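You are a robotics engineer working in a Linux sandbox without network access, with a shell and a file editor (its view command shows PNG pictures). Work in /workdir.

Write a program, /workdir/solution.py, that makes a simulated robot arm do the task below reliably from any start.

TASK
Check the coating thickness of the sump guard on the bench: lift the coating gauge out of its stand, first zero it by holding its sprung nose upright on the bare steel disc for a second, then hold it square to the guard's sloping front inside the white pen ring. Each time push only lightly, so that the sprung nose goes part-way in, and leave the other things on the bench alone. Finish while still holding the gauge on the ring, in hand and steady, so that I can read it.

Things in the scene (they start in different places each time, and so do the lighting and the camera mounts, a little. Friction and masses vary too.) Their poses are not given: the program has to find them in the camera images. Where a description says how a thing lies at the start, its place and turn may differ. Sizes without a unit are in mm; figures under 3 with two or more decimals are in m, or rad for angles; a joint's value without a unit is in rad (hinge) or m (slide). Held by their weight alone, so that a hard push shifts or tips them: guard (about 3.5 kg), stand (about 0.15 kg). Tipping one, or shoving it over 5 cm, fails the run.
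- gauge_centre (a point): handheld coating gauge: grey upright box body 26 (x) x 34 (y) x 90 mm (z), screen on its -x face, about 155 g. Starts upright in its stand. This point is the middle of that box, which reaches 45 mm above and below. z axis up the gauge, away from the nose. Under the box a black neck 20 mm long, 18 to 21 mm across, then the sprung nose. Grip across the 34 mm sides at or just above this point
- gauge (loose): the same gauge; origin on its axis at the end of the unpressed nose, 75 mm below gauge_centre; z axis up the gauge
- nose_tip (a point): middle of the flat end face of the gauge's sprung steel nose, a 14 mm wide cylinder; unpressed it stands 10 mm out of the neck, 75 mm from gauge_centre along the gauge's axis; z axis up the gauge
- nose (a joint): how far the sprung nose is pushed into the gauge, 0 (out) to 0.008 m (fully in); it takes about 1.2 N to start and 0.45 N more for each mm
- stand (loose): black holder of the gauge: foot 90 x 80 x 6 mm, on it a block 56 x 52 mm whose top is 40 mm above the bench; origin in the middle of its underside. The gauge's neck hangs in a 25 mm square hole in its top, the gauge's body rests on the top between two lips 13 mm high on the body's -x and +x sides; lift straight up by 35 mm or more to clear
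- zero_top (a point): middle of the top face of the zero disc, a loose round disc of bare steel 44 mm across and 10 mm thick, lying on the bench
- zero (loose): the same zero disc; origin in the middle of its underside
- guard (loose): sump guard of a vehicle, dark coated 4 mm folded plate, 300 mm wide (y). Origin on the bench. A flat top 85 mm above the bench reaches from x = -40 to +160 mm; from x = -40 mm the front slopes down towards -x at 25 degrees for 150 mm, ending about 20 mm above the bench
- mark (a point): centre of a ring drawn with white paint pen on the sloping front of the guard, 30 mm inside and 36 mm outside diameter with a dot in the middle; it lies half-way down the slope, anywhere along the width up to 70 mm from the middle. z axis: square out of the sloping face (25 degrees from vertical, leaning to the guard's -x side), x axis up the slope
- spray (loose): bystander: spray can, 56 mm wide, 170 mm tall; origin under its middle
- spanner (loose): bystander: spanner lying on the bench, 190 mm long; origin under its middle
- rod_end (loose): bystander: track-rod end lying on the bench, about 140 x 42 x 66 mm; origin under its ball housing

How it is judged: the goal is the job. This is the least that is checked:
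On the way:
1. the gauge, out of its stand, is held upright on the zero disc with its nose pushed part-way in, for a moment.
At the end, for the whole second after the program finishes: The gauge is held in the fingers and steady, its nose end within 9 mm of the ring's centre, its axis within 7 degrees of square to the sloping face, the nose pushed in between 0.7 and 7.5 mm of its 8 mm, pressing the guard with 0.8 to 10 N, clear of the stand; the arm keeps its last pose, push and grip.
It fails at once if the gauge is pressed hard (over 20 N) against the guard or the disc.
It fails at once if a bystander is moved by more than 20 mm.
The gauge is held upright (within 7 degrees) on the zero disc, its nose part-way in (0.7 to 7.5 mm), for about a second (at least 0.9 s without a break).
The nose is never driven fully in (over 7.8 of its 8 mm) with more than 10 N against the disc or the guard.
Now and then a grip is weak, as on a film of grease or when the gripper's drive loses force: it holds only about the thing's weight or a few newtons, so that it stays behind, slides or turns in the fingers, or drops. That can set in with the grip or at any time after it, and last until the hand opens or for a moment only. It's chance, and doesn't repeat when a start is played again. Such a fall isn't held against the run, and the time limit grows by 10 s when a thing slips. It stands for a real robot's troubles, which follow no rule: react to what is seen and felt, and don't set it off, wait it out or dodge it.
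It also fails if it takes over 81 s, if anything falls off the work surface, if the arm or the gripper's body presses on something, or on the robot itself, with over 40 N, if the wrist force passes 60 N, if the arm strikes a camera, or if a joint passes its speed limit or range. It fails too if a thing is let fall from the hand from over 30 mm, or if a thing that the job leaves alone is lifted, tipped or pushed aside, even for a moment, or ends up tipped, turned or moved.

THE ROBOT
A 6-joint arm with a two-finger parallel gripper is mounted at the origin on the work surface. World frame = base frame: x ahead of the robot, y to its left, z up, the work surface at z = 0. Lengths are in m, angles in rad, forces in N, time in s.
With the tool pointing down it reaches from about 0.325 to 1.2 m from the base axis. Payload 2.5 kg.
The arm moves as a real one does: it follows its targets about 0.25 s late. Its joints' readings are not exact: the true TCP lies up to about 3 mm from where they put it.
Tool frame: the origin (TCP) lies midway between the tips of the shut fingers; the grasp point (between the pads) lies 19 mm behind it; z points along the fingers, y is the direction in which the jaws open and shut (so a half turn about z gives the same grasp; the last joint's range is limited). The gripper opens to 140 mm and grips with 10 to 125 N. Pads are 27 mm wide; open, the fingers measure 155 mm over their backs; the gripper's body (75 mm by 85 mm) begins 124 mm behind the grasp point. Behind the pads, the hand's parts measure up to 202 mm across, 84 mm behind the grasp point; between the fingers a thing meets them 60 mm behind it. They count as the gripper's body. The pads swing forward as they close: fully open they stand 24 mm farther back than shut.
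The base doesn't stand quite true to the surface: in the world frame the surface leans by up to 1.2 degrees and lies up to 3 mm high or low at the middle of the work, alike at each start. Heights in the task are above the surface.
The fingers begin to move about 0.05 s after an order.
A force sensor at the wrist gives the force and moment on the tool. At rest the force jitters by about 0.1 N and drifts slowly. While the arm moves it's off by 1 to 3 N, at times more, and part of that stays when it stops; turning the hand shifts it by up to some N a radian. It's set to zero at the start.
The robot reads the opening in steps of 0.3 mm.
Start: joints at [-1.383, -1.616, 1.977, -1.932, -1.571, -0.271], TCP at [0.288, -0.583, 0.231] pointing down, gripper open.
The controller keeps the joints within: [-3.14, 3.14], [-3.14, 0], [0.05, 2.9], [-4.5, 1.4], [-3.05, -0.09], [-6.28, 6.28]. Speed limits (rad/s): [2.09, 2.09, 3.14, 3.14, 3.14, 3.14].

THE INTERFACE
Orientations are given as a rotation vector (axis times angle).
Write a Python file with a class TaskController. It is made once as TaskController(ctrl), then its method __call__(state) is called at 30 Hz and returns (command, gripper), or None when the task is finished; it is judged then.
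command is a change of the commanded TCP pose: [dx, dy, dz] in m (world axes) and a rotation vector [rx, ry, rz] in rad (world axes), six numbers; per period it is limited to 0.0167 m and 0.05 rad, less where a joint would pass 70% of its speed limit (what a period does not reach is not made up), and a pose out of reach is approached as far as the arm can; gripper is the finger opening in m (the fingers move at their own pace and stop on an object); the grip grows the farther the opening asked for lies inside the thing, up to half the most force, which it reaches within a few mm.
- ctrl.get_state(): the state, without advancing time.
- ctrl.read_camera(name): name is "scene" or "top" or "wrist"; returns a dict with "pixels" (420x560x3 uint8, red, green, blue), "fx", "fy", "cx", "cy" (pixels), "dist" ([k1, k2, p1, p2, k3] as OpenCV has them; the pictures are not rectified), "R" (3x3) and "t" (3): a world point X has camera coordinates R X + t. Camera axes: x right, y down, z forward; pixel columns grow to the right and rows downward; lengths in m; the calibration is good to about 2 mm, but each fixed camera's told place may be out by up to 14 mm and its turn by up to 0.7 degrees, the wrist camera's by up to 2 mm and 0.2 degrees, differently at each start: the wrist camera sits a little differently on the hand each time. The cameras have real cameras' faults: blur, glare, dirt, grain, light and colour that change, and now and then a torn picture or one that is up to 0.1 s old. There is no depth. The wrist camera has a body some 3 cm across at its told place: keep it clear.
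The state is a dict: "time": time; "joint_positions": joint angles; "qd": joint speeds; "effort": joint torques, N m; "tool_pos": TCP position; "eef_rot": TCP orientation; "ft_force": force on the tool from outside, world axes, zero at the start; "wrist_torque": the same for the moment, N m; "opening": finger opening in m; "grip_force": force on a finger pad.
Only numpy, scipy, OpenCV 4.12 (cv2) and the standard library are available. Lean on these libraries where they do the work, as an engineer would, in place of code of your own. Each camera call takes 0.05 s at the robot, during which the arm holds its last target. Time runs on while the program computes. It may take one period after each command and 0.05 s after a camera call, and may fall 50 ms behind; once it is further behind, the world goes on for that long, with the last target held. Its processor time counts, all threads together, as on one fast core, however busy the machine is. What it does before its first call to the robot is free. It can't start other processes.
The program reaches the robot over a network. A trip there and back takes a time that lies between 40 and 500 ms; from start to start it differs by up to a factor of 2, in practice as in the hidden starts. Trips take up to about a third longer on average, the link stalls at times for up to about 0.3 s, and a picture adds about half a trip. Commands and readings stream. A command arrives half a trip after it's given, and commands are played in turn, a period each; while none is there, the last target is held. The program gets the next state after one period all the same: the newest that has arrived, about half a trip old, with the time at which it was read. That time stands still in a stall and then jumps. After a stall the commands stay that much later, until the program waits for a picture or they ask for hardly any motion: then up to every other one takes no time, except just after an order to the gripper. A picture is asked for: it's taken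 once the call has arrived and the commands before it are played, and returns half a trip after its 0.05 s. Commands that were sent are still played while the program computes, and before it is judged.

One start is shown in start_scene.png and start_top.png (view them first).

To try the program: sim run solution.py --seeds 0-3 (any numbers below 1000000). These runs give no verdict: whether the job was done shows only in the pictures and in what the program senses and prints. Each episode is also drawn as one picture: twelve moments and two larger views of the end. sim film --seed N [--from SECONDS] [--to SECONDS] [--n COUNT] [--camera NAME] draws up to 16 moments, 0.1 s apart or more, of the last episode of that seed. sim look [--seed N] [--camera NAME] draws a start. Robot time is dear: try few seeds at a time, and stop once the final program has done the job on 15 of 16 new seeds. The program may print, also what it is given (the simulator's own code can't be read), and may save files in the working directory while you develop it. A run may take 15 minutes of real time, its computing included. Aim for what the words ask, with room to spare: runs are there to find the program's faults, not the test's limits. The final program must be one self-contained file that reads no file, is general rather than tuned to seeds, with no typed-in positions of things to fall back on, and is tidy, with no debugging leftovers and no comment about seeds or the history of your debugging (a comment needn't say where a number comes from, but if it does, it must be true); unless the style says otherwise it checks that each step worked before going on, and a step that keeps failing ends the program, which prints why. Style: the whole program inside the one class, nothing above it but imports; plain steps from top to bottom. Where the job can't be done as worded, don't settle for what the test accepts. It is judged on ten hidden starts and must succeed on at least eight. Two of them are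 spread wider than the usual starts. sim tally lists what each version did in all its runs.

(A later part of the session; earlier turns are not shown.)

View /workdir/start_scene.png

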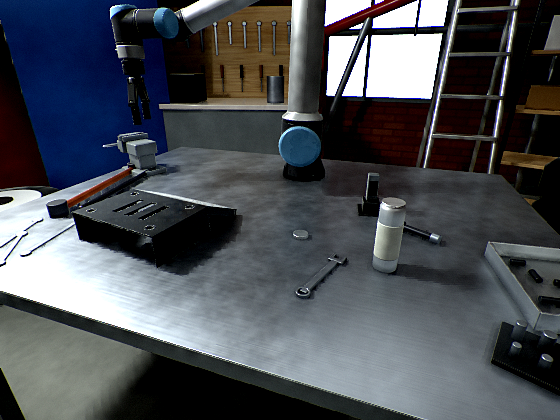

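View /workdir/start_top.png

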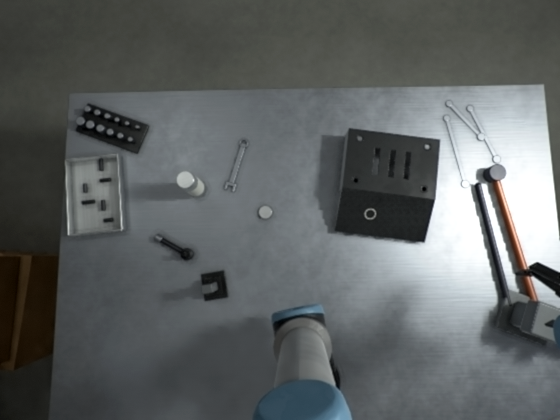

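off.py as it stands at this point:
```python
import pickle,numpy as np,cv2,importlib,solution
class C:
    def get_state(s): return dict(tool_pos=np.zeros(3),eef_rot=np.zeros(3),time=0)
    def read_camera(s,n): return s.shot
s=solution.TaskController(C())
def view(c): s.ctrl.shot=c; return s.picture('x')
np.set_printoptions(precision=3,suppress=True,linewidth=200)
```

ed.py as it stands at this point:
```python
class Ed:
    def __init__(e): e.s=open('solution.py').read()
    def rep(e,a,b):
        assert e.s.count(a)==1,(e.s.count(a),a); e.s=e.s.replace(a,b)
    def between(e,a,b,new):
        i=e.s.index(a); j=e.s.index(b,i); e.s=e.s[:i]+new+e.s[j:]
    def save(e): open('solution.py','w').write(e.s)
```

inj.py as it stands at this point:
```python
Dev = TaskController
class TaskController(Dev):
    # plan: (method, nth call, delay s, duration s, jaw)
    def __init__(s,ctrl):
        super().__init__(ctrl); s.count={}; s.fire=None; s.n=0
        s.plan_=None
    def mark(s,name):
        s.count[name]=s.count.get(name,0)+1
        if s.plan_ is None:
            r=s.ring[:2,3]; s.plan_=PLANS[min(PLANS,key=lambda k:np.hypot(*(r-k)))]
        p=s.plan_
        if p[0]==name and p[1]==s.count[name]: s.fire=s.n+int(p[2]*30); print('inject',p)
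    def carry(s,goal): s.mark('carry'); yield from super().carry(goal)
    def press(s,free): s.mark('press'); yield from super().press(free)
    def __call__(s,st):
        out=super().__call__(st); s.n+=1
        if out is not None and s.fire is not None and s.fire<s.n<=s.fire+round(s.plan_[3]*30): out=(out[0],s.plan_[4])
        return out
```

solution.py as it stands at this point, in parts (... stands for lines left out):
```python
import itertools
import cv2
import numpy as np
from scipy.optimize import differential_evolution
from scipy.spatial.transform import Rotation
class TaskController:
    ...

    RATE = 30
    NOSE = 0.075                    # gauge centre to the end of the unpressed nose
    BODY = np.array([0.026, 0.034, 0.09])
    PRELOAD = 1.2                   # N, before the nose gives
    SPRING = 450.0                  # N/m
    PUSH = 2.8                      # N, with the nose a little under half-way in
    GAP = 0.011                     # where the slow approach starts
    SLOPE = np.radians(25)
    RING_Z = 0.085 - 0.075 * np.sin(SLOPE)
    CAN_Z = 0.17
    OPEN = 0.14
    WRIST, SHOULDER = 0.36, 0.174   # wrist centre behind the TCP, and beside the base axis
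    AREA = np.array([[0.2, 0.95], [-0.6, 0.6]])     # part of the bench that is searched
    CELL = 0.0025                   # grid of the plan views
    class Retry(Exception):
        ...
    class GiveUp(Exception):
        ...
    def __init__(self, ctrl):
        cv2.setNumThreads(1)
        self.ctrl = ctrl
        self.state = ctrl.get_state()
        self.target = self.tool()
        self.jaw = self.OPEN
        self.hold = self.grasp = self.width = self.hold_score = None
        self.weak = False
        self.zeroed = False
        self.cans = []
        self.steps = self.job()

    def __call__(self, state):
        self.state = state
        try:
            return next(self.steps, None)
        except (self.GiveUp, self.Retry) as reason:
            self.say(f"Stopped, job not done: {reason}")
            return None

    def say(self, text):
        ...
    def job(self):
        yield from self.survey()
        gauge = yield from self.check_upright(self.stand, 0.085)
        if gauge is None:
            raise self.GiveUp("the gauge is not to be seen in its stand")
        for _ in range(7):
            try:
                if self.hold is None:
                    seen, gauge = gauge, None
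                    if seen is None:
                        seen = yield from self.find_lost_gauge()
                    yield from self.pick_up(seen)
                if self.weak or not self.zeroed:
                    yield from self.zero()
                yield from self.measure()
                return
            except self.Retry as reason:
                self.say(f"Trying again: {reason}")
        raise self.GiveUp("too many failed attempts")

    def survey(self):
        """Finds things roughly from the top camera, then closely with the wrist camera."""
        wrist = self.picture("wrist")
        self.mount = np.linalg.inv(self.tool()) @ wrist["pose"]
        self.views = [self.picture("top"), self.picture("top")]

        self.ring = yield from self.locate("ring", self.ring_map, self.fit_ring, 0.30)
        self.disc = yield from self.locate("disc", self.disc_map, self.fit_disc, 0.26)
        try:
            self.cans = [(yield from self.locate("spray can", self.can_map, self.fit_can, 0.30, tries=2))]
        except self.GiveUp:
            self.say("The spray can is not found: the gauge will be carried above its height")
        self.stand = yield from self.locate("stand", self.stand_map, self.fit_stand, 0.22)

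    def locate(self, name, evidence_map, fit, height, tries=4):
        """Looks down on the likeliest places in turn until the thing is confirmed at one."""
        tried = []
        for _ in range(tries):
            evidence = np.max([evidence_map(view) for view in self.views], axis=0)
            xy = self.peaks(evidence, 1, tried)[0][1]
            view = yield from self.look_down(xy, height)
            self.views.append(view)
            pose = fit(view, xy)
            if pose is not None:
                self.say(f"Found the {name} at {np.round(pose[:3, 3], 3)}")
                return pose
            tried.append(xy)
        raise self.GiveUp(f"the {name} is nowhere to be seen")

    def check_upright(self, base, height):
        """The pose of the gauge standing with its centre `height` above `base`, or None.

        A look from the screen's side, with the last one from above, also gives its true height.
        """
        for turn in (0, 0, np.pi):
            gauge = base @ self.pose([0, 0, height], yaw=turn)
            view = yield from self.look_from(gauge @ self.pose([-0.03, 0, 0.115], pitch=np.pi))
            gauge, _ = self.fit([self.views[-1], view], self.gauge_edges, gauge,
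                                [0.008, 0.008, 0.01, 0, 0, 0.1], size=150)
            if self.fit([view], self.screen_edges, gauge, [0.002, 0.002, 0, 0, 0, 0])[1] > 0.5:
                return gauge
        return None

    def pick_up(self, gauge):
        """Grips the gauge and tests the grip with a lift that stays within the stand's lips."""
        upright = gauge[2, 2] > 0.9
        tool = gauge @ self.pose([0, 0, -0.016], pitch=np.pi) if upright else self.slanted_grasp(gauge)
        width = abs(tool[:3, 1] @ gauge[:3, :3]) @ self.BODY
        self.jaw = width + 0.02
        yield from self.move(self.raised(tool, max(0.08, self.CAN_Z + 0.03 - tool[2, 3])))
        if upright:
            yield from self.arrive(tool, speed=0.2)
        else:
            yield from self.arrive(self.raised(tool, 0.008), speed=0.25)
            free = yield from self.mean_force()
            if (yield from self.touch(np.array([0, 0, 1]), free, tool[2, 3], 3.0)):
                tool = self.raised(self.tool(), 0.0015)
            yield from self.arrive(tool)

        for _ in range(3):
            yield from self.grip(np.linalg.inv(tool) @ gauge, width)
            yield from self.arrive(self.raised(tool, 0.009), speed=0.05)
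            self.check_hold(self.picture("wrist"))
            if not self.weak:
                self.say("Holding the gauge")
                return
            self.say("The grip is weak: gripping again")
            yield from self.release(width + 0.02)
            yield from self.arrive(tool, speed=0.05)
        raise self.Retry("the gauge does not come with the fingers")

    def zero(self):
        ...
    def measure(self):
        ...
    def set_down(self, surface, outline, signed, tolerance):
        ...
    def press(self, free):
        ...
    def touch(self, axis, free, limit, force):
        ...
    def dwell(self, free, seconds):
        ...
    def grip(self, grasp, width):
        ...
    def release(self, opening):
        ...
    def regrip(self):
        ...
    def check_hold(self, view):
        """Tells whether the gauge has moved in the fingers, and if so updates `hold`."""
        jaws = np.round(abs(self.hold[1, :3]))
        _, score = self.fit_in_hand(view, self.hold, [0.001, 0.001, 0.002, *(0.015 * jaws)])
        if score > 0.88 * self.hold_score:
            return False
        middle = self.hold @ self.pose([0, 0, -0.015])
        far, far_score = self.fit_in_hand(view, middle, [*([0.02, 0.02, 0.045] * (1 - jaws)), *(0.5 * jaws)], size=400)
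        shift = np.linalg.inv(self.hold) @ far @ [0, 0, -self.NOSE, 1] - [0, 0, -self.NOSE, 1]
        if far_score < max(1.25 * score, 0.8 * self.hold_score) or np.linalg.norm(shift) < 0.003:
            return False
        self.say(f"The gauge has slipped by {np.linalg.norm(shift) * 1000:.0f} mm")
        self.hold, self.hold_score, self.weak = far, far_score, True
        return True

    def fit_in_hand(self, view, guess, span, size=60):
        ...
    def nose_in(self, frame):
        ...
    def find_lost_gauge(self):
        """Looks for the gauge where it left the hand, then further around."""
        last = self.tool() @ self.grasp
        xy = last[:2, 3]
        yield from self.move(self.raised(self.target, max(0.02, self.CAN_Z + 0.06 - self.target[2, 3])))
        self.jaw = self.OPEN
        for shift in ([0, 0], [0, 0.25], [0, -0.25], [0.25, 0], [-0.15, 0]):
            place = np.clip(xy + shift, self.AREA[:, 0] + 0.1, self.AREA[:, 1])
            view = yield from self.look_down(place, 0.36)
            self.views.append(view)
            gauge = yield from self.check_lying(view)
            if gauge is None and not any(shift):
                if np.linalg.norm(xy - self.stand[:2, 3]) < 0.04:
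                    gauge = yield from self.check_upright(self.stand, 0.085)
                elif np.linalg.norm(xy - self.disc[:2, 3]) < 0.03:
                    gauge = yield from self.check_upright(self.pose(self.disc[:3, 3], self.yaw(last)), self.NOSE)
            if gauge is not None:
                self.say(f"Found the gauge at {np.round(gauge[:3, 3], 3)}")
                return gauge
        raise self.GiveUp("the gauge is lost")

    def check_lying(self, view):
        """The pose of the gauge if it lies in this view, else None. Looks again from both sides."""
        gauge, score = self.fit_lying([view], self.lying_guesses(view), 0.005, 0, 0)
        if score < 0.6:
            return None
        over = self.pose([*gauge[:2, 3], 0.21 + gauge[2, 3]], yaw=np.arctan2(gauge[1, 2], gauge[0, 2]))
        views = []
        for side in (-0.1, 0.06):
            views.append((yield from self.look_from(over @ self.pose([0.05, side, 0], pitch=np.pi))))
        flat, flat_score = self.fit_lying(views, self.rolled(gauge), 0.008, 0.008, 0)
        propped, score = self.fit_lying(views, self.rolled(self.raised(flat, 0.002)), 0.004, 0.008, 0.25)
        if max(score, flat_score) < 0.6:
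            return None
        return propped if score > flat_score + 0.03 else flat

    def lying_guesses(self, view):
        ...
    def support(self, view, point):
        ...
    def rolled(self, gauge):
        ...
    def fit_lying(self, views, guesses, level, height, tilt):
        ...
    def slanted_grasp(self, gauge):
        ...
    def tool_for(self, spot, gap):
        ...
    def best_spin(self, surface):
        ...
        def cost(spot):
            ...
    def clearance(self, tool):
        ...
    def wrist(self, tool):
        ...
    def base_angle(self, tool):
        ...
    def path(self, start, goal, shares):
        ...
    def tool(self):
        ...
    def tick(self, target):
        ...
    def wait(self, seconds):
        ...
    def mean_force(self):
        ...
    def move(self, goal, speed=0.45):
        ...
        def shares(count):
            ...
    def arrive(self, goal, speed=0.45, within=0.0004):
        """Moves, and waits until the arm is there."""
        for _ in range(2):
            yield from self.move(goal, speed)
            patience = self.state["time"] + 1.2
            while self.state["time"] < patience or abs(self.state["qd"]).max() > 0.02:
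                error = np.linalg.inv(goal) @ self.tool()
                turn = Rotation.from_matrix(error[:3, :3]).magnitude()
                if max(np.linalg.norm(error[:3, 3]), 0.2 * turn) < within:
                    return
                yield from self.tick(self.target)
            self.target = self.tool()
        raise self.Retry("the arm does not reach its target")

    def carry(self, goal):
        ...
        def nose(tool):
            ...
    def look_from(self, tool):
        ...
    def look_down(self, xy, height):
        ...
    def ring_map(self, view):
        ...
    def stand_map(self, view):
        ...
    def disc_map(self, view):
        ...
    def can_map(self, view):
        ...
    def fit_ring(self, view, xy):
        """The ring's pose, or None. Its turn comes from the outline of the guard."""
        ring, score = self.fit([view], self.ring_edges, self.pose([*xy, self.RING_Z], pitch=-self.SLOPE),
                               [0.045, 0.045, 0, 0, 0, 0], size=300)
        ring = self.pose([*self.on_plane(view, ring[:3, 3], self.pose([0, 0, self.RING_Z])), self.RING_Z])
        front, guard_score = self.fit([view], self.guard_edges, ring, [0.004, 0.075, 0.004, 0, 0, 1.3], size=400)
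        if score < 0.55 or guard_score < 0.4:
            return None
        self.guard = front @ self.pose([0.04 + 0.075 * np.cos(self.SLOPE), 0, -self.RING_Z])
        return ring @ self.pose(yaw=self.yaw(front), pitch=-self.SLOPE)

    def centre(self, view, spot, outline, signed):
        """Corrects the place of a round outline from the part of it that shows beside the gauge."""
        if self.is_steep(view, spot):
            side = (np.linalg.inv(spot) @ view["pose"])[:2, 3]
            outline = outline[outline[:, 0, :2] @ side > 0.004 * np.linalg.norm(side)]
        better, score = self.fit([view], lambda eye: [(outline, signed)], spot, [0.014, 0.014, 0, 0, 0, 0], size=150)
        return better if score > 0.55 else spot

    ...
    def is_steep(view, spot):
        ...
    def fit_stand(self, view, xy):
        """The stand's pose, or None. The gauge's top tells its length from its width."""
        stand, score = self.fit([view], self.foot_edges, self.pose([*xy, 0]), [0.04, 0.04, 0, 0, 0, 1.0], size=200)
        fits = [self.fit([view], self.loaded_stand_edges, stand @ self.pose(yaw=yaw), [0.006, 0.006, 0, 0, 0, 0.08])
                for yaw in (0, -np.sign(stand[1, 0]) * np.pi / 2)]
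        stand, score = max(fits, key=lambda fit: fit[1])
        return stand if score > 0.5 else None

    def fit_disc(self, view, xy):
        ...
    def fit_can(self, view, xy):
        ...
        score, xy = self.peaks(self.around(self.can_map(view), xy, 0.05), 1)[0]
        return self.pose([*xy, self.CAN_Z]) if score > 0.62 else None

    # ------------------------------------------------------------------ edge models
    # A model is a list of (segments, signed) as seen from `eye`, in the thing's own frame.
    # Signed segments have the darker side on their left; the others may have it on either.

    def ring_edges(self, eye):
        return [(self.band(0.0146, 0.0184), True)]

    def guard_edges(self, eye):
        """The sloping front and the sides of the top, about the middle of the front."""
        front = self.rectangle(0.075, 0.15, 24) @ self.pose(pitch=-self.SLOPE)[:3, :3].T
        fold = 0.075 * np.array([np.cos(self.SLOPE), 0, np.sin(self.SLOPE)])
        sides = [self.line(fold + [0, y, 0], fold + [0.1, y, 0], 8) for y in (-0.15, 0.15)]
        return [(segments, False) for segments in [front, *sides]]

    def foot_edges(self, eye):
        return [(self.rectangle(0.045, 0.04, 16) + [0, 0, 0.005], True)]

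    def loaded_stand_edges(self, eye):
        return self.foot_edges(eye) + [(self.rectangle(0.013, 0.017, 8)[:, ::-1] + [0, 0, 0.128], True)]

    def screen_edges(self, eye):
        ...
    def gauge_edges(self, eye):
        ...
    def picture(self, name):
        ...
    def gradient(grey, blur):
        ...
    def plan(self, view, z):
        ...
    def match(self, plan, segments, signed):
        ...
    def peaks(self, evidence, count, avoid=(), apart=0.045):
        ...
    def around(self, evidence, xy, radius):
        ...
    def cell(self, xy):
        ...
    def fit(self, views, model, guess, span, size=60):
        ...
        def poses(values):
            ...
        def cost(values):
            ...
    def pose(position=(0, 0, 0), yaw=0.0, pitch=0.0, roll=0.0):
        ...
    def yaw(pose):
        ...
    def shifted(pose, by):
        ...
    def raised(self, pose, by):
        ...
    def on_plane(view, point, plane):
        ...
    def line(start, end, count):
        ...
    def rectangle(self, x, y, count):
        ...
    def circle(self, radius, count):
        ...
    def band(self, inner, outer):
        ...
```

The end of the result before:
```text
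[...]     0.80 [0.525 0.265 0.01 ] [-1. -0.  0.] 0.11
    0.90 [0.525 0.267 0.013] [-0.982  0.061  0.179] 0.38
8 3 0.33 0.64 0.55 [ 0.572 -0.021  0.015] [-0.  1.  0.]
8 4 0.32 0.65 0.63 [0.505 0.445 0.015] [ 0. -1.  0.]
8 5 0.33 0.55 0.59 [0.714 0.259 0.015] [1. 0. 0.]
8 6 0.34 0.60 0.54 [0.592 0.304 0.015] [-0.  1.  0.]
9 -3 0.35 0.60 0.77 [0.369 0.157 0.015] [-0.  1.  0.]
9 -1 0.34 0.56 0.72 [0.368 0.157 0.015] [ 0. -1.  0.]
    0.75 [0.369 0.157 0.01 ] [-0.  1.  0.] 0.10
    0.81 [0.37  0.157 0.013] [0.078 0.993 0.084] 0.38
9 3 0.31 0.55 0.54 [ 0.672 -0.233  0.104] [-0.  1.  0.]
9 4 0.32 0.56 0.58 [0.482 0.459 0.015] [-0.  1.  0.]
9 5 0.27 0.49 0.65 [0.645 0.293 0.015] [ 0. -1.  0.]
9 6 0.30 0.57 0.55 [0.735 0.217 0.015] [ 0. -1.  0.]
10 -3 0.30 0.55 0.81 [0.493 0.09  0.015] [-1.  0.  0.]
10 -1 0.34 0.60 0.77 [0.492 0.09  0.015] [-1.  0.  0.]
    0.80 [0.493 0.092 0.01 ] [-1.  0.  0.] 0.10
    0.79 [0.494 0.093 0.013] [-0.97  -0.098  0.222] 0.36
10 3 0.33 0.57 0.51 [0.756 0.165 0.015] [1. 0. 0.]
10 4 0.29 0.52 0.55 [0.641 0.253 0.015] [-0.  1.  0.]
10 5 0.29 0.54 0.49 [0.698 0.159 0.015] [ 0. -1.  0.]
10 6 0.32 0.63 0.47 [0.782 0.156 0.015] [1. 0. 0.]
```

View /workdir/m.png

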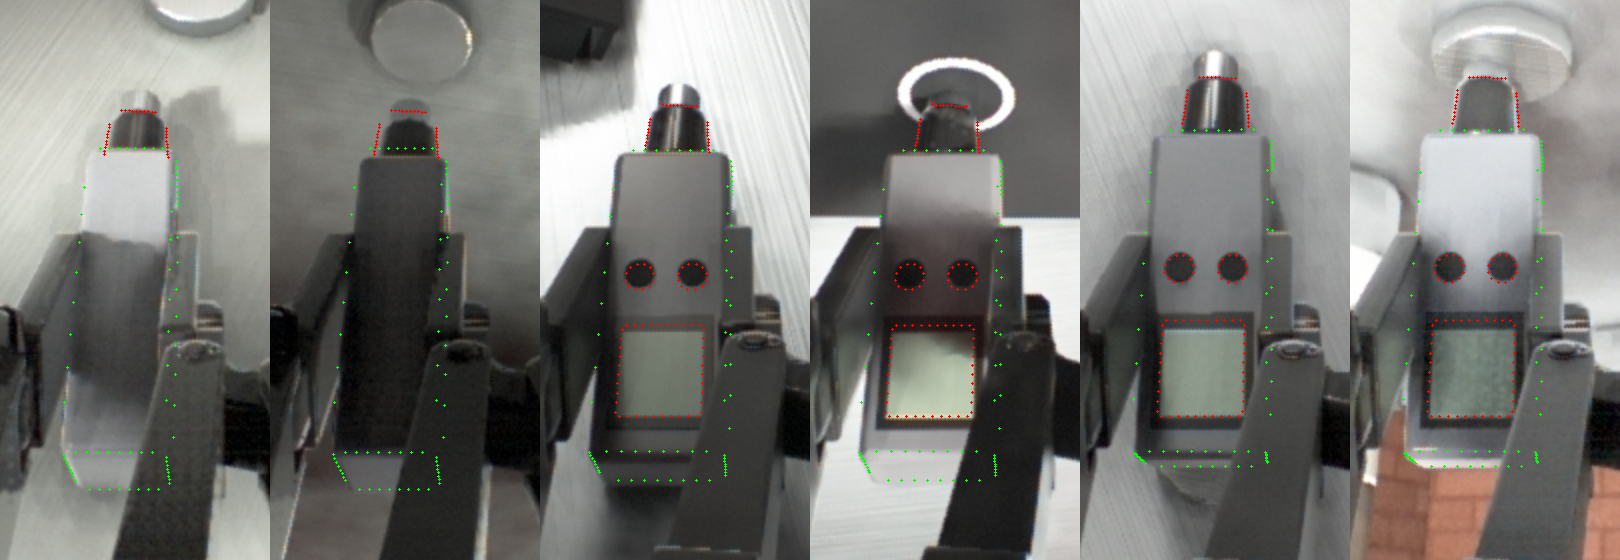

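```bash
cd /workdir; cat > t10.py <<'E'
from off import *
for k,i in((12,10),(15,10),(14,13),(16,13)):
    P,L,F,X=pickle.load(open(f'd/r{k}.pkl','rb')); s.guard=X['guard']
    v=[view(P[j][1]) for j in(i,i+1,i+2)]
    g,sc=s.fit_lying(v[:1],s.lying_guesses(v[0]),.005,0,0); print(k,'%.2f'%sc,g[:3,3],g[2,:3])
    f,a=s.fit_lying(v[1:],s.rolled(g),.008,.008,0); print('   flat %.2f'%a,f[:3,3],f[2,:3])
    p,b=s.fit_lying(v[1:],s.rolled(s.raised(f,.002)),.004,.008,.25); print('   prop %.2f'%b,p[:3,3],p[2,:3])
E
OMP_NUM_THREADS=1 python3 t10.py
```

```text
12 0.77 [0.529 0.258 0.015] [-1.  0.  0.]
   flat 0.67 [0.527 0.259 0.02 ] [-1.  0.  0.]
   prop 0.80 [0.527 0.261 0.018] [-0.981  0.02   0.192]
15 0.77 [0.529 0.263 0.015] [-1.  0.  0.]
   flat 0.66 [0.529 0.266 0.009] [1. 0. 0.]
   prop 0.81 [0.527 0.266 0.019] [-0.978  0.017  0.21 ]
14 0.81 [0.495 0.086 0.015] [-1.  0.  0.]
   flat 0.79 [0.493 0.086 0.014] [-1.  0.  0.]
   prop 0.79 [0.493 0.086 0.014] [-1.    -0.018  0.004]
16 0.80 [0.375 0.155 0.015] [-0.  1.  0.]
   flat 0.68 [0.374 0.154 0.016] [-0.  1.  0.]
   prop 0.70 [0.372 0.153 0.017] [ 0.99  -0.139  0.006]
```

```bash
cd /workdir; python3 - <<'E'
from ed import Ed
e=Ed()
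e.rep('''        yield from self.survey()
        gauge = yield from self.check_upright(self.stand, 0.085)
        if gauge is None:
            raise self.GiveUp("the gauge is not to be seen in its stand")
''','''        gauge = yield from self.survey()
''')
e.rep('''        """Finds things roughly from the top camera, then closely with the wrist camera."""''','''        """Finds things roughly from the top camera, then closely from the wrist. Returns the gauge's pose."""''')
e.rep('''        self.stand = yield from self.locate("stand", self.stand_map, self.fit_stand, 0.22)
''','''        for height in (0.22, 0.25):
            self.stand = yield from self.locate("stand", self.stand_map, self.fit_stand, height)
            gauge = yield from self.check_upright(self.raised(self.stand, self.STANDING))
            if gauge is not None:
                return gauge
        raise self.GiveUp("the gauge is not to be seen in its stand")
''')
e.rep("    GAP = 0.011 ","    STANDING = 0.085                # height of the gauge's centre, in the stand or on the disc\n    GAP = 0.011 ")
e.between("            view = yield from self.look_down(xy, height)","            tried.append(xy)",'''            for aside in (0, 0.06):
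                view = yield from self.look_down(xy + [0, aside], height)
                self.views.append(view)
                pose = fit(view, xy)
                if pose is not None:
                    self.say(f"Found the {name} at {np.round(pose[:3, 3], 3)}")
                    return pose
''')
e.between("    def check_upright","            view = yield from self.look_from(gauge @",'''    def check_upright(self, guess):
        """The pose of the gauge if it stands upright at about `guess`, else None.

        A look from the screen's side, with the last one from above, also gives its true height.
        """
        for turn in (0, np.pi):
            gauge = guess @ self.pose(yaw=turn)
''')
e.between("        last = self.tool() @ self.grasp","        yield from self.move(self.raised(self.target, max(0.02",'''        xy = self.state["tool_pos"][:2]
        last = self.last_seen
        may_stand = last[2, 2] > 0.98 and last[2, 3] < self.STANDING + 0.02 and np.linalg.norm(last[:2, 3] - xy) < 0.1
''')
e.between("            if gauge is None and not any(shift):","            if gauge is not None:\n                self.say(f\"Found the gauge",'''            if gauge is None and may_stand and not any(shift):
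                gauge = yield from self.check_upright(self.pose([*last[:2, 3], self.STANDING], self.yaw(last)))
''')
e.rep('''        upright = gauge[2, 2] > 0.9
''','''        self.last_seen = gauge
        upright = gauge[2, 2] > 0.9
''')
e.rep('''        jaws = np.round(abs(self.hold[1, :3]))
''','''        self.last_seen = self.tool() @ self.hold
        jaws = np.round(abs(self.hold[1, :3]))
''')
e.rep("score > flat_score + 0.03","score > flat_score + 0.06")
e.rep("max(score, flat_score) < 0.6:","max(score, flat_score) < 0.62:")
e.rep("guard_score < 0.4","guard_score < 0.55")
e.between("        self.target = self.tool()\n        self.jaw","        self.steps",'''        self.target = self.tool()       # commanded tool pose
        self.jaw = self.OPEN            # commanded opening
        self.mount = None               # wrist camera in the tool frame
        self.views = []
        self.ring = self.guard = self.disc = self.stand = self.last_seen = None
        self.cans = []
        self.hold = self.hold_score = None
        self.grasp = self.width = None  # how the gauge was meant to sit in the fingers
        self.weak = False
        self.zeroed = False
''')
e.save()
E
cat > t11.py <<'E'
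from off import *
import glob
rng=np.random.default_rng(1)
for k in list(range(0,8))+[9,10,11]:
    P,L,F,X=pickle.load(open(f'd/r{k}.pkl','rb'))
    ir=[f[0] for f in F if f[1]=='ring_edges'][0]; i2=[f[0] for f in F if f[1]=='foot_edges'][0]
    v=view(P[ir][1]); w=view(P[i2][1]); R=[];S=[]
    for j in range(8):
        r=s.fit_ring(v,X['ring'][:2,3]+rng.uniform(-.03,.03,2)); st=s.fit_stand(w,X['stand'][:2,3]+rng.uniform(-.028,.028,2))
        R.append([np.nan]*3 if r is None else [*r[:2,3]*1000,np.degrees(s.yaw(r))]); S.append([np.nan]*3 if st is None else [*st[:2,3]*1000,np.degrees(s.yaw(st))])
    print(k,np.ptp(R,0),np.ptp(S,0),R[0][2].round(),np.round(S[0][2]))
E
OMP_NUM_THREADS=1 python3 t11.py; sed -n 1,345p solution.py
```

```text
0 [0.139 0.249 0.033] [0.045 0.093 0.29 ] 4.0 -30.0
1 [0.109 0.261 0.046] [0.084 0.06  0.19 ] 4.0 -30.0
2 [0.118 0.116 0.12 ] [0.089 0.056 0.166] -25.0 29.0
3 [0.117 0.102 0.064] [0.093 0.093 0.226] 10.0 19.0
4 [0.107 0.242 0.054] [0.064 0.066 0.217] -24.0 -6.0
5 [0.055 0.213 0.055] [0.095 0.135 0.203] -7.0 28.0
6 [0.085 0.181 0.05 ] [0.048 0.047 0.182] 6.0 18.0
7 [0.136 0.23  0.037] [0.077 0.089 0.176] -10.0 -9.0
9 [0.069 0.178 0.038] [0.071 0.092 0.122] 7.0 18.0
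10 [0.156 0.208 0.044] [0.075 0.117 0.132] -10.0 -9.0
11 [0.058 0.22  0.024] [0.167 0.051 0.187] -7.0 28.0
import itertools

import cv2
import numpy as np
from scipy.optimize import differential_evolution
from scipy.spatial.transform import Rotation


class TaskController:
    """Picks up the coating gauge, zeroes it on the disc and holds it on the ring.

    Every step is a generator that yields one command per period. Poses are 4x4 matrices.
    `hold` is the pose of the gauge's centre in the tool frame, or None with the hand empty.
    """

    RATE = 30
    NOSE = 0.075                    # gauge centre to the end of the unpressed nose
    BODY = np.array([0.026, 0.034, 0.09])
    PRELOAD = 1.2                   # N, before the nose gives
    SPRING = 450.0                  # N/m
    PUSH = 2.8                      # N, with the nose a little under half-way in
    STANDING = 0.085                # height of the gauge's centre, in the stand or on the disc
    GAP = 0.011                     # where the slow approach starts
    SLOPE = np.radians(25)
    RING_Z = 0.085 - 0.075 * np.sin(SLOPE)
    CAN_Z = 0.17
    OPEN = 0.14
    WRIST, SHOULDER = 0.36, 0.174   # wrist centre behind the TCP, and beside the base axis
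    AREA = np.array([[0.2, 0.95], [-0.6, 0.6]])     # part of the bench that is searched
    CELL = 0.0025                   # grid of the plan views

    class Retry(Exception):
        """A step did not work, but can be tried again."""

    class GiveUp(Exception):
        """The job cannot go on."""

    def __init__(self, ctrl):
        cv2.setNumThreads(1)
        self.ctrl = ctrl
        self.state = ctrl.get_state()
        self.target = self.tool()       # commanded tool pose
        self.jaw = self.OPEN            # commanded opening
        self.mount = None               # wrist camera in the tool frame
        self.views = []
        self.ring = self.guard = self.disc = self.stand = self.last_seen = None
        self.cans = []
        self.hold = self.hold_score = None
        self.grasp = self.width = None  # how the gauge was meant to sit in the fingers
        self.weak = False
        self.zeroed = False
        self.steps = self.job()

    def __call__(self, state):
        self.state = state
        try:
            return next(self.steps, None)
        except (self.GiveUp, self.Retry) as reason:
            self.say(f"Stopped, job not done: {reason}")
            return None

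    def say(self, text):
        print(f"{self.state['time']:5.1f} s  {text}")

    # ------------------------------------------------------------------ the job

    def job(self):
        gauge = yield from self.survey()
        for _ in range(7):
            try:
                if self.hold is None:
                    seen, gauge = gauge, None
                    if seen is None:
                        seen = yield from self.find_lost_gauge()
                    yield from self.pick_up(seen)
                if self.weak or not self.zeroed:
                    yield from self.zero()
                yield from self.measure()
                return
            except self.Retry as reason:
                self.say(f"Trying again: {reason}")
        raise self.GiveUp("too many failed attempts")

    def survey(self):
        """Finds things roughly from the top camera, then closely from the wrist. Returns the gauge's pose."""
        wrist = self.picture("wrist")
        self.mount = np.linalg.inv(self.tool()) @ wrist["pose"]
        self.views = [self.picture("top"), self.picture("top")]

        self.ring = yield from self.locate("ring", self.ring_map, self.fit_ring, 0.30)
        self.disc = yield from self.locate("disc", self.disc_map, self.fit_disc, 0.26)
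        try:
            self.cans = [(yield from self.locate("spray can", self.can_map, self.fit_can, 0.30, tries=2))]
        except self.GiveUp:
            self.say("The spray can is not found: the gauge will be carried above its height")
        for height in (0.22, 0.25):
            self.stand = yield from self.locate("stand", self.stand_map, self.fit_stand, height)
            gauge = yield from self.check_upright(self.raised(self.stand, self.STANDING))
            if gauge is not None:
                return gauge
        raise self.GiveUp("the gauge is not to be seen in its stand")

    def locate(self, name, evidence_map, fit, height, tries=4):
        """Looks down on the likeliest places in turn until the thing is confirmed at one."""
        tried = []
        for _ in range(tries):
            evidence = np.max([evidence_map(view) for view in self.views], axis=0)
            xy = self.peaks(evidence, 1, tried)[0][1]
            for aside in (0, 0.06):
                view = yield from self.look_down(xy + [0, aside], height)
                self.views.append(view)
                pose = fit(view, xy)
                if pose is not None:
                    self.say(f"Found the {name} at {np.round(pose[:3, 3], 3)}")
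                    return pose
            tried.append(xy)
        raise self.GiveUp(f"the {name} is nowhere to be seen")

    def check_upright(self, guess):
        """The pose of the gauge if it stands upright at about `guess`, else None.

        A look from the screen's side, with the last one from above, also gives its true height.
        """
        for turn in (0, np.pi):
            gauge = guess @ self.pose(yaw=turn)
            view = yield from self.look_from(gauge @ self.pose([-0.03, 0, 0.115], pitch=np.pi))
            gauge, _ = self.fit([self.views[-1], view], self.gauge_edges, gauge,
                                [0.008, 0.008, 0.01, 0, 0, 0.1], size=150)
            if self.fit([view], self.screen_edges, gauge, [0.002, 0.002, 0, 0, 0, 0])[1] > 0.5:
                return gauge
        return None

    def pick_up(self, gauge):
        """Grips the gauge and tests the grip with a lift that stays within the stand's lips."""
        self.last_seen = gauge
        upright = gauge[2, 2] > 0.9
        tool = gauge @ self.pose([0, 0, -0.016], pitch=np.pi) if upright else self.slanted_grasp(gauge)
        width = abs(tool[:3, 1] @ gauge[:3, :3]) @ self.BODY
        self.jaw = width + 0.02
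        yield from self.move(self.raised(tool, max(0.08, self.CAN_Z + 0.03 - tool[2, 3])))
        if upright:
            yield from self.arrive(tool, speed=0.2)
        else:
            yield from self.arrive(self.raised(tool, 0.008), speed=0.25)
            free = yield from self.mean_force()
            if (yield from self.touch(np.array([0, 0, 1]), free, tool[2, 3], 3.0)):
                tool = self.raised(self.tool(), 0.0015)
            yield from self.arrive(tool)

        for _ in range(3):
            yield from self.grip(np.linalg.inv(tool) @ gauge, width)
            yield from self.arrive(self.raised(tool, 0.009), speed=0.05)
            self.check_hold(self.picture("wrist"))
            if not self.weak:
                self.say("Holding the gauge")
                return
            self.say("The grip is weak: gripping again")
            yield from self.release(width + 0.02)
            yield from self.arrive(tool, speed=0.05)
        raise self.Retry("the gauge does not come with the fingers")

    def zero(self):
        """Holds the nose part-way in on the disc. A weak grip is renewed there."""
        free = yield from self.set_down(self.disc, self.circle(0.0212, 64), False, 0.009)
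        if not (self.zeroed or self.weak):
            yield from self.dwell(free, 1.3)
            self.zeroed = True
            self.say("Zeroed on the disc")
        if self.weak:
            yield from self.regrip()
        if not self.zeroed:
            raise self.Retry("the zero has to be taken with the new grip")

    def measure(self):
        """Holds the nose part-way in at the middle of the ring."""
        free = yield from self.set_down(self.ring, self.band(0.0146, 0.0184), True, 0.004)
        force = yield from self.dwell(free, 0.3)
        self.say(f"On the ring, pressing with {force:.1f} N: ready to be read")

    def set_down(self, surface, outline, signed, tolerance):
        """Presses the nose squarely on the middle of a round outline at `surface`.

        Returns the force reading with the nose free.
        """
        spot = self.best_spin(surface)
        yield from self.carry(self.raised(self.tool_for(spot, self.GAP), 0.045))
        self.check_hold(self.picture("wrist"))
        free = yield from self.mean_force()

        for gap in (self.GAP, 0.005, 0.005):
            yield from self.arrive(self.tool_for(spot, gap), speed=0.1)
            view = self.picture("wrist")
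            # After a slip the nose may rest on the surface, so the last free reading stands.
            if not self.check_hold(view):
                if self.is_steep(view, spot):
                    spot = self.centre(view, spot, outline, signed)
                    yield from self.arrive(self.tool_for(spot, gap), speed=0.04)
                free = yield from self.mean_force()
            yield from self.press(free)

            # The touch gives the surface's true height, and with that the picture gives the miss.
            view = self.picture("wrist")
            self.check_hold(view)
            spot = spot @ self.pose([0, 0, self.nose_in(spot)[2, 3] + (self.PUSH - self.PRELOAD) / self.SPRING])
            spot = self.centre(view, spot, outline, signed)
            nose = self.nose_in(spot)
            miss, lean = np.hypot(*nose[:2, 3]), np.degrees(np.arccos(min(nose[2, 2], 1)))
            self.say(f"The nose stands {miss * 1000:.1f} mm off the middle")
            if miss < tolerance and lean < 4:
                return free
            yield from self.move(self.shifted(self.target, 0.009 * spot[:3, 2]), speed=0.05)
        raise self.Retry("the gauge does not stay square on the spot")

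    def press(self, free):
        """Pushes along the gauge's axis until the spring's force shows the nose part-way in."""
        axis = (self.target @ self.hold)[:3, 2]
        limit = self.target[:3, 3] @ axis - self.GAP - 0.018
        force = (self.state["ft_force"] - free) @ axis
        for _ in range(4):
            if force < 0.8:
                if not (yield from self.touch(axis, free, limit, 0.8)):
                    raise self.Retry("the nose met nothing")
                depth = 0.003 + (self.target[:3, 3] - self.state["tool_pos"]) @ axis
            else:
                depth = np.clip((self.PUSH - force) / self.SPRING, -0.003, 0.003)
            yield from self.arrive(self.shifted(self.target, -depth * axis), speed=0.01)
            force = ((yield from self.mean_force()) - free) @ axis
            if abs(force - self.PUSH) < 0.55:
                return

    def touch(self, axis, free, limit, force):
        """Creeps down `axis`, at most to the level `limit`. Tells whether `force` was met."""
        recent = [0.0] * 3
        while np.mean(recent[-3:]) < force:
            if self.target[:3, 3] @ axis < limit:
                return False
            lead = (self.state["tool_pos"] - self.target[:3, 3]) @ axis
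            step = 0.006 / self.RATE if lead < 0.004 else 0.0
            yield from self.tick(self.shifted(self.target, -step * axis))
            recent.append((self.state["ft_force"] - free) @ axis)
        return True

    def dwell(self, free, seconds):
        """Keeps still and checks that the push stays in the spring's range."""
        axis = (self.target @ self.hold)[:3, 2]
        end = self.state["time"] + seconds
        while True:
            force = ((yield from self.mean_force()) - free) @ axis
            if not 1.8 < force < 4.1:
                raise self.Retry(f"the nose presses with {force:.1f} N")
            if self.state["time"] >= end:
                return force

    # ------------------------------------------------------------------ the grip

    def grip(self, grasp, width):
        """Closes on the gauge, which should then sit at `grasp` in the hand."""
        self.grasp, self.width = grasp, width
        for _ in range(3):
            self.jaw = width - 0.014
            yield from self.wait(0.45)
            view = self.picture("wrist")
            yield from self.wait(0.1)
            if self.state["grip_force"] > 30 and abs(self.state["opening"] - width) < 0.004:
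                self.hold, self.hold_score = self.fit_in_hand(view, grasp, [0.003, 0.003, 0.003, 0, 0, 0])
                self.weak = False
                return
            self.say(f"No firm grip ({self.state['grip_force']:.0f} N): opening again")
            yield from self.release(width + 0.016)
        raise self.Retry("the fingers get no firm grip")

    def release(self, opening):
        self.hold = None
        self.jaw = opening
        yield from self.wait(0.4)

    def regrip(self):
        """Stands the gauge on its nose between the open fingers and grips it afresh.

        A slanted grasp is too little known for that, so it is kept as long as it has force.
        """
        if self.grasp[2, 2] > -0.95 and self.state["grip_force"] > 30:
            self.weak = False
            return
        self.say("Renewing the grip on the disc")
        yield from self.arrive(self.raised(self.target, 0.002), speed=0.01)
        gauge = self.target @ self.hold
        yield from self.release(self.width + 0.012)
        yield from self.arrive(gauge @ np.linalg.inv(self.grasp), speed=0.1)
        yield from self.grip(self.grasp, self.width)

    def check_hold(self, view):
        """Tells whether the gauge has moved in the fingers, and if so updates `hold`."""
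        self.last_seen = self.tool() @ self.hold
        jaws = np.round(abs(self.hold[1, :3]))
        _, score = self.fit_in_hand(view, self.hold, [0.001, 0.001, 0.002, *(0.015 * jaws)])
        if score > 0.88 * self.hold_score:
            return False
        middle = self.hold @ self.pose([0, 0, -0.015])
        far, far_score = self.fit_in_hand(view, middle, [*([0.02, 0.02, 0.045] * (1 - jaws)), *(0.5 * jaws)], size=400)
        shift = np.linalg.inv(self.hold) @ far @ [0, 0, -self.NOSE, 1] - [0, 0, -self.NOSE, 1]
        if far_score < max(1.25 * score, 0.8 * self.hold_score) or np.linalg.norm(shift) < 0.003:
            return False
        self.say(f"The gauge has slipped by {np.linalg.norm(shift) * 1000:.0f} mm")
        self.hold, self.hold_score, self.weak = far, far_score, True
        return True

    def fit_in_hand(self, view, guess, span, size=60):
        """Fits the gauge in the tool frame, where the wrist camera does not move."""
        view = dict(view, P=view["K"] @ np.linalg.inv(self.mount)[:3], pose=self.mount)
        return self.fit([view], self.gauge_edges, guess, span, size)

    def nose_in(self, frame):
        """The pose of the unpressed nose's end in a frame."""
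        return np.linalg.inv(frame) @ self.tool() @ self.hold @ self.pose([0, 0, -self.NOSE])

    # ------------------------------------------------------------------ after a drop

    def find_lost_gauge(self):
        """Looks for the gauge where it left the hand, then further around."""
        xy = self.state["tool_pos"][:2]
        last = self.last_seen
        may_stand = last[2, 2] > 0.98 and last[2, 3] < self.STANDING + 0.02 and np.linalg.norm(last[:2, 3] - xy) < 0.1
        yield from self.move(self.raised(self.target, max(0.02, self.CAN_Z + 0.06 - self.target[2, 3])))
        self.jaw = self.OPEN
        for shift in ([0, 0], [0, 0.25], [0, -0.25], [0.25, 0], [-0.15, 0]):
            place = np.clip(xy + shift, self.AREA[:, 0] + 0.1, self.AREA[:, 1])
            view = yield from self.look_down(place, 0.36)
            self.views.append(view)
            gauge = yield from self.check_lying(view)
            if gauge is None and may_stand and not any(shift):
                gauge = yield from self.check_upright(self.pose([*last[:2, 3], self.STANDING], self.yaw(last)))
            if gauge is not None:
                self.say(f"Found the gauge at {np.round(gauge[:3, 3], 3)}")
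                return gauge
        raise self.GiveUp("the gauge is lost")

    def check_lying(self, view):
        """The pose of the gauge if it lies in this view, else None. Looks again from both sides."""
        gauge, score = self.fit_lying([view], self.lying_guesses(view), 0.005, 0, 0)
        if score < 0.6:
            return None
        over = self.pose([*gauge[:2, 3], 0.21 + gauge[2, 3]], yaw=np.arctan2(gauge[1, 2], gauge[0, 2]))
        views = []
        for side in (-0.1, 0.06):
```

```bash
cd /workdir; python3 - <<'E'
from ed import Ed
e=Ed()
e.between("        middle = self.hold @","        self.say(f\"The gauge has slipped",'''        span = [*([0.02, 0.02, 0.045] * (1 - jaws)), *(0.2 * jaws)]
        guesses = [self.hold @ self.pose([0, 0, -0.015], 0, turn * jaws[1], turn * jaws[0]) for turn in (-0.35, 0, 0.35)]
        far, far_score = max((self.fit_in_hand(view, guess, span, size=300) for guess in guesses), key=lambda fit: fit[1])
        shift = np.linalg.inv(self.hold) @ far @ [0, 0, -self.NOSE, 1] - [0, 0, -self.NOSE, 1]
        convincing = far_score > 0.8 * self.hold_score or score < 0.55 * self.hold_score
        if not convincing or far_score < 1.25 * score or np.linalg.norm(shift) < 0.003:
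            return False
''')
e.rep('''        return better if score > 0.55 else spot
''','''        if score > 0.55:
            return better
        self.say("The outline does not show beside the nose: going by the earlier pictures")
        return spot
''')
e.save()
s=open('inj.py').read()
s=s.replace("        if out is not None and s.fire","        if s.fire is not None and s.n>s.fire and s.jaw>.035: s.fire=None\n        if s.fire is not None and s.n==s.fire+20: print('grip',st['grip_force'])\n        if out is not None and s.fire")
open('inj.py','w').write(s)
E
cat > plans.py <<'E'
PLANS={(0.551,-0.215):('carry',2,2.6,100,.03398),(0.455,-0.167):('press',1,0.5,100,.0340),(0.536,-0.202):('carry',2,1.3,.4,.04)}
E
cat solution.py devtail.py plans.py inj.py > dev.py; sim run dev.py --seeds 17,26,38
```

```text
seed 17: ran (43.0 s, 1.12 s of it while the program computed)
  peaks (forces smoothed over 0.04 s; joint_speed as a share of its limit): {'wrist_N': 3.28, 'joint_speed': 0.6}
  printed:
      4.1 s  Found the ring at [ 0.551 -0.214  0.053]
      7.5 s  Found the disc at [0.332 0.302 0.01 ]
      9.9 s  Found the spray can at [0.65  0.365 0.17 ]
     12.5 s  Found the stand at [0.508 0.23  0.   ]
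     19.2 s  Holding the gauge
     28.5 s  The nose stands 0.3 mm off the middle
     29.9 s  Zeroed on the disc
    inject ('carry', 2, 2.6, 100, 0.03398)
    grip 16.686151027679443
     40.6 s  The nose stands 1.1 mm off the middle
     41.4 s  On the ring, pressing with 2.8 N: ready to be read
    log 17 3:ring=1.02 3:guar=0.89 6:foot=0.97 6:load=0.84 6:load=0.52 7:gaug=0.78 7:scre=0.87 8:gaug=0.78 9:gaug=0.82 10:gaug=0.80 11:gaug=0.80 11:<lam=1.06 12:gaug=0.79 12:<lam=1.04 13:gaug=0.75 14:gaug=0.74 14:<lam=1.06 15:gaug=0.74 15:<lam=1.06
seed 26: ran (62.33 s, 1.12 s of it while the program computed)
  peaks (forces smoothed over 0.04 s; joint_speed as a share of its limit): {'wrist_N': 2.94, 'joint_speed': 0.58}
  printed:
      4.3 s  Found the ring at [ 0.455 -0.167  0.053]
      6.9 s  Found the disc at [0.508 0.172 0.01 ]
      9.3 s  Found the spray can at [0.698 0.415 0.17 ]
     11.8 s  Found the stand at [0.627 0.301 0.   ]
     18.7 s  The grip is weak: gripping again
     23.0 s  Holding the gauge
    inject ('press', 1, 0.5, 100, 0.034)
    grip 0.08546180790290236
     35.3 s  The nose stands 0.2 mm off the middle
     35.3 s  Renewing the grip on the disc
     39.1 s  Trying again: the zero has to be taken with the new grip
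     47.2 s  The nose stands 0.2 mm off the middle
     48.6 s  Zeroed on the disc
     59.9 s  The nose stands 0.8 mm off the middle
     60.7 s  On the ring, pressing with 2.9 N: ready to be read
    log 19 3:ring=1.02 3:guar=0.88 6:foot=0.95 6:load=0.90 6:load=0.55 7:gaug=0.86 7:scre=0.90 8:gaug=0.75 9:gaug=0.78 10:gaug=0.74 11:gaug=0.78 12:gaug=0.74 13:gaug=0.76 13:<lam=1.04 14:gaug=0.74 14:<lam=1.00 15:gaug=0.72 16:gaug=0.71 17:gaug=0.73 17:<lam=1.04 18:gaug=0.72 18:<lam=1.01 19:gaug=0.71 20:gaug=0.71 20:<lam=1.02 21:gaug=0.72 21:<lam=1.05
seed 38: ran (55.18 s, 1.85 s of it while the program computed)
  peaks (forces smoothed over 0.04 s; joint_speed as a share of its limit): {'wrist_N': 10.64, 'joint_speed': 0.59}
  printed:
      3.6 s  Found the ring at [ 0.536 -0.202  0.053]
      6.5 s  Found the disc at [0.335 0.293 0.01 ]
      8.6 s  Found the spray can at [0.635 0.375 0.17 ]
     11.1 s  Found the stand at [0.506 0.193 0.   ]
     16.9 s  Holding the gauge
     26.0 s  The nose stands 0.4 mm off the middle
     27.3 s  Zeroed on the disc
    inject ('carry', 2, 1.3, 0.4, 0.04)
    grip 0.0
     29.3 s  Trying again: the gauge has left the fingers
     34.7 s  Found the gauge at [0.375 0.16  0.016]
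     41.9 s  Holding the gauge
     53.1 s  The nose stands 1.4 mm off the middle
     53.7 s  On the ring, pressing with 2.5 N: ready to be read
    log 18 3:ring=0.97 3:guar=0.99 6:foot=0.97 6:load=0.94 6:load=0.51 7:gaug=0.85 7:scre=0.92 8:gaug=0.77 9:gaug=0.79 10:gaug=0.73 11:gaug=0.75 11:<lam=1.00 12:gaug=0.74 12:<lam=0.97 16:gaug=0.55 17:gaug=0.60 18:gaug=0.55 19:gaug=0.53 20:gaug=0.52 20:<lam=0.81
seed 17 drawn, picture: /workdir/pics/film_29_17.png
seed 26 drawn, picture: /workdir/pics/film_29_26.png
seed 38 drawn, picture: /workdir/pics/film_29_38.png
3 run
```

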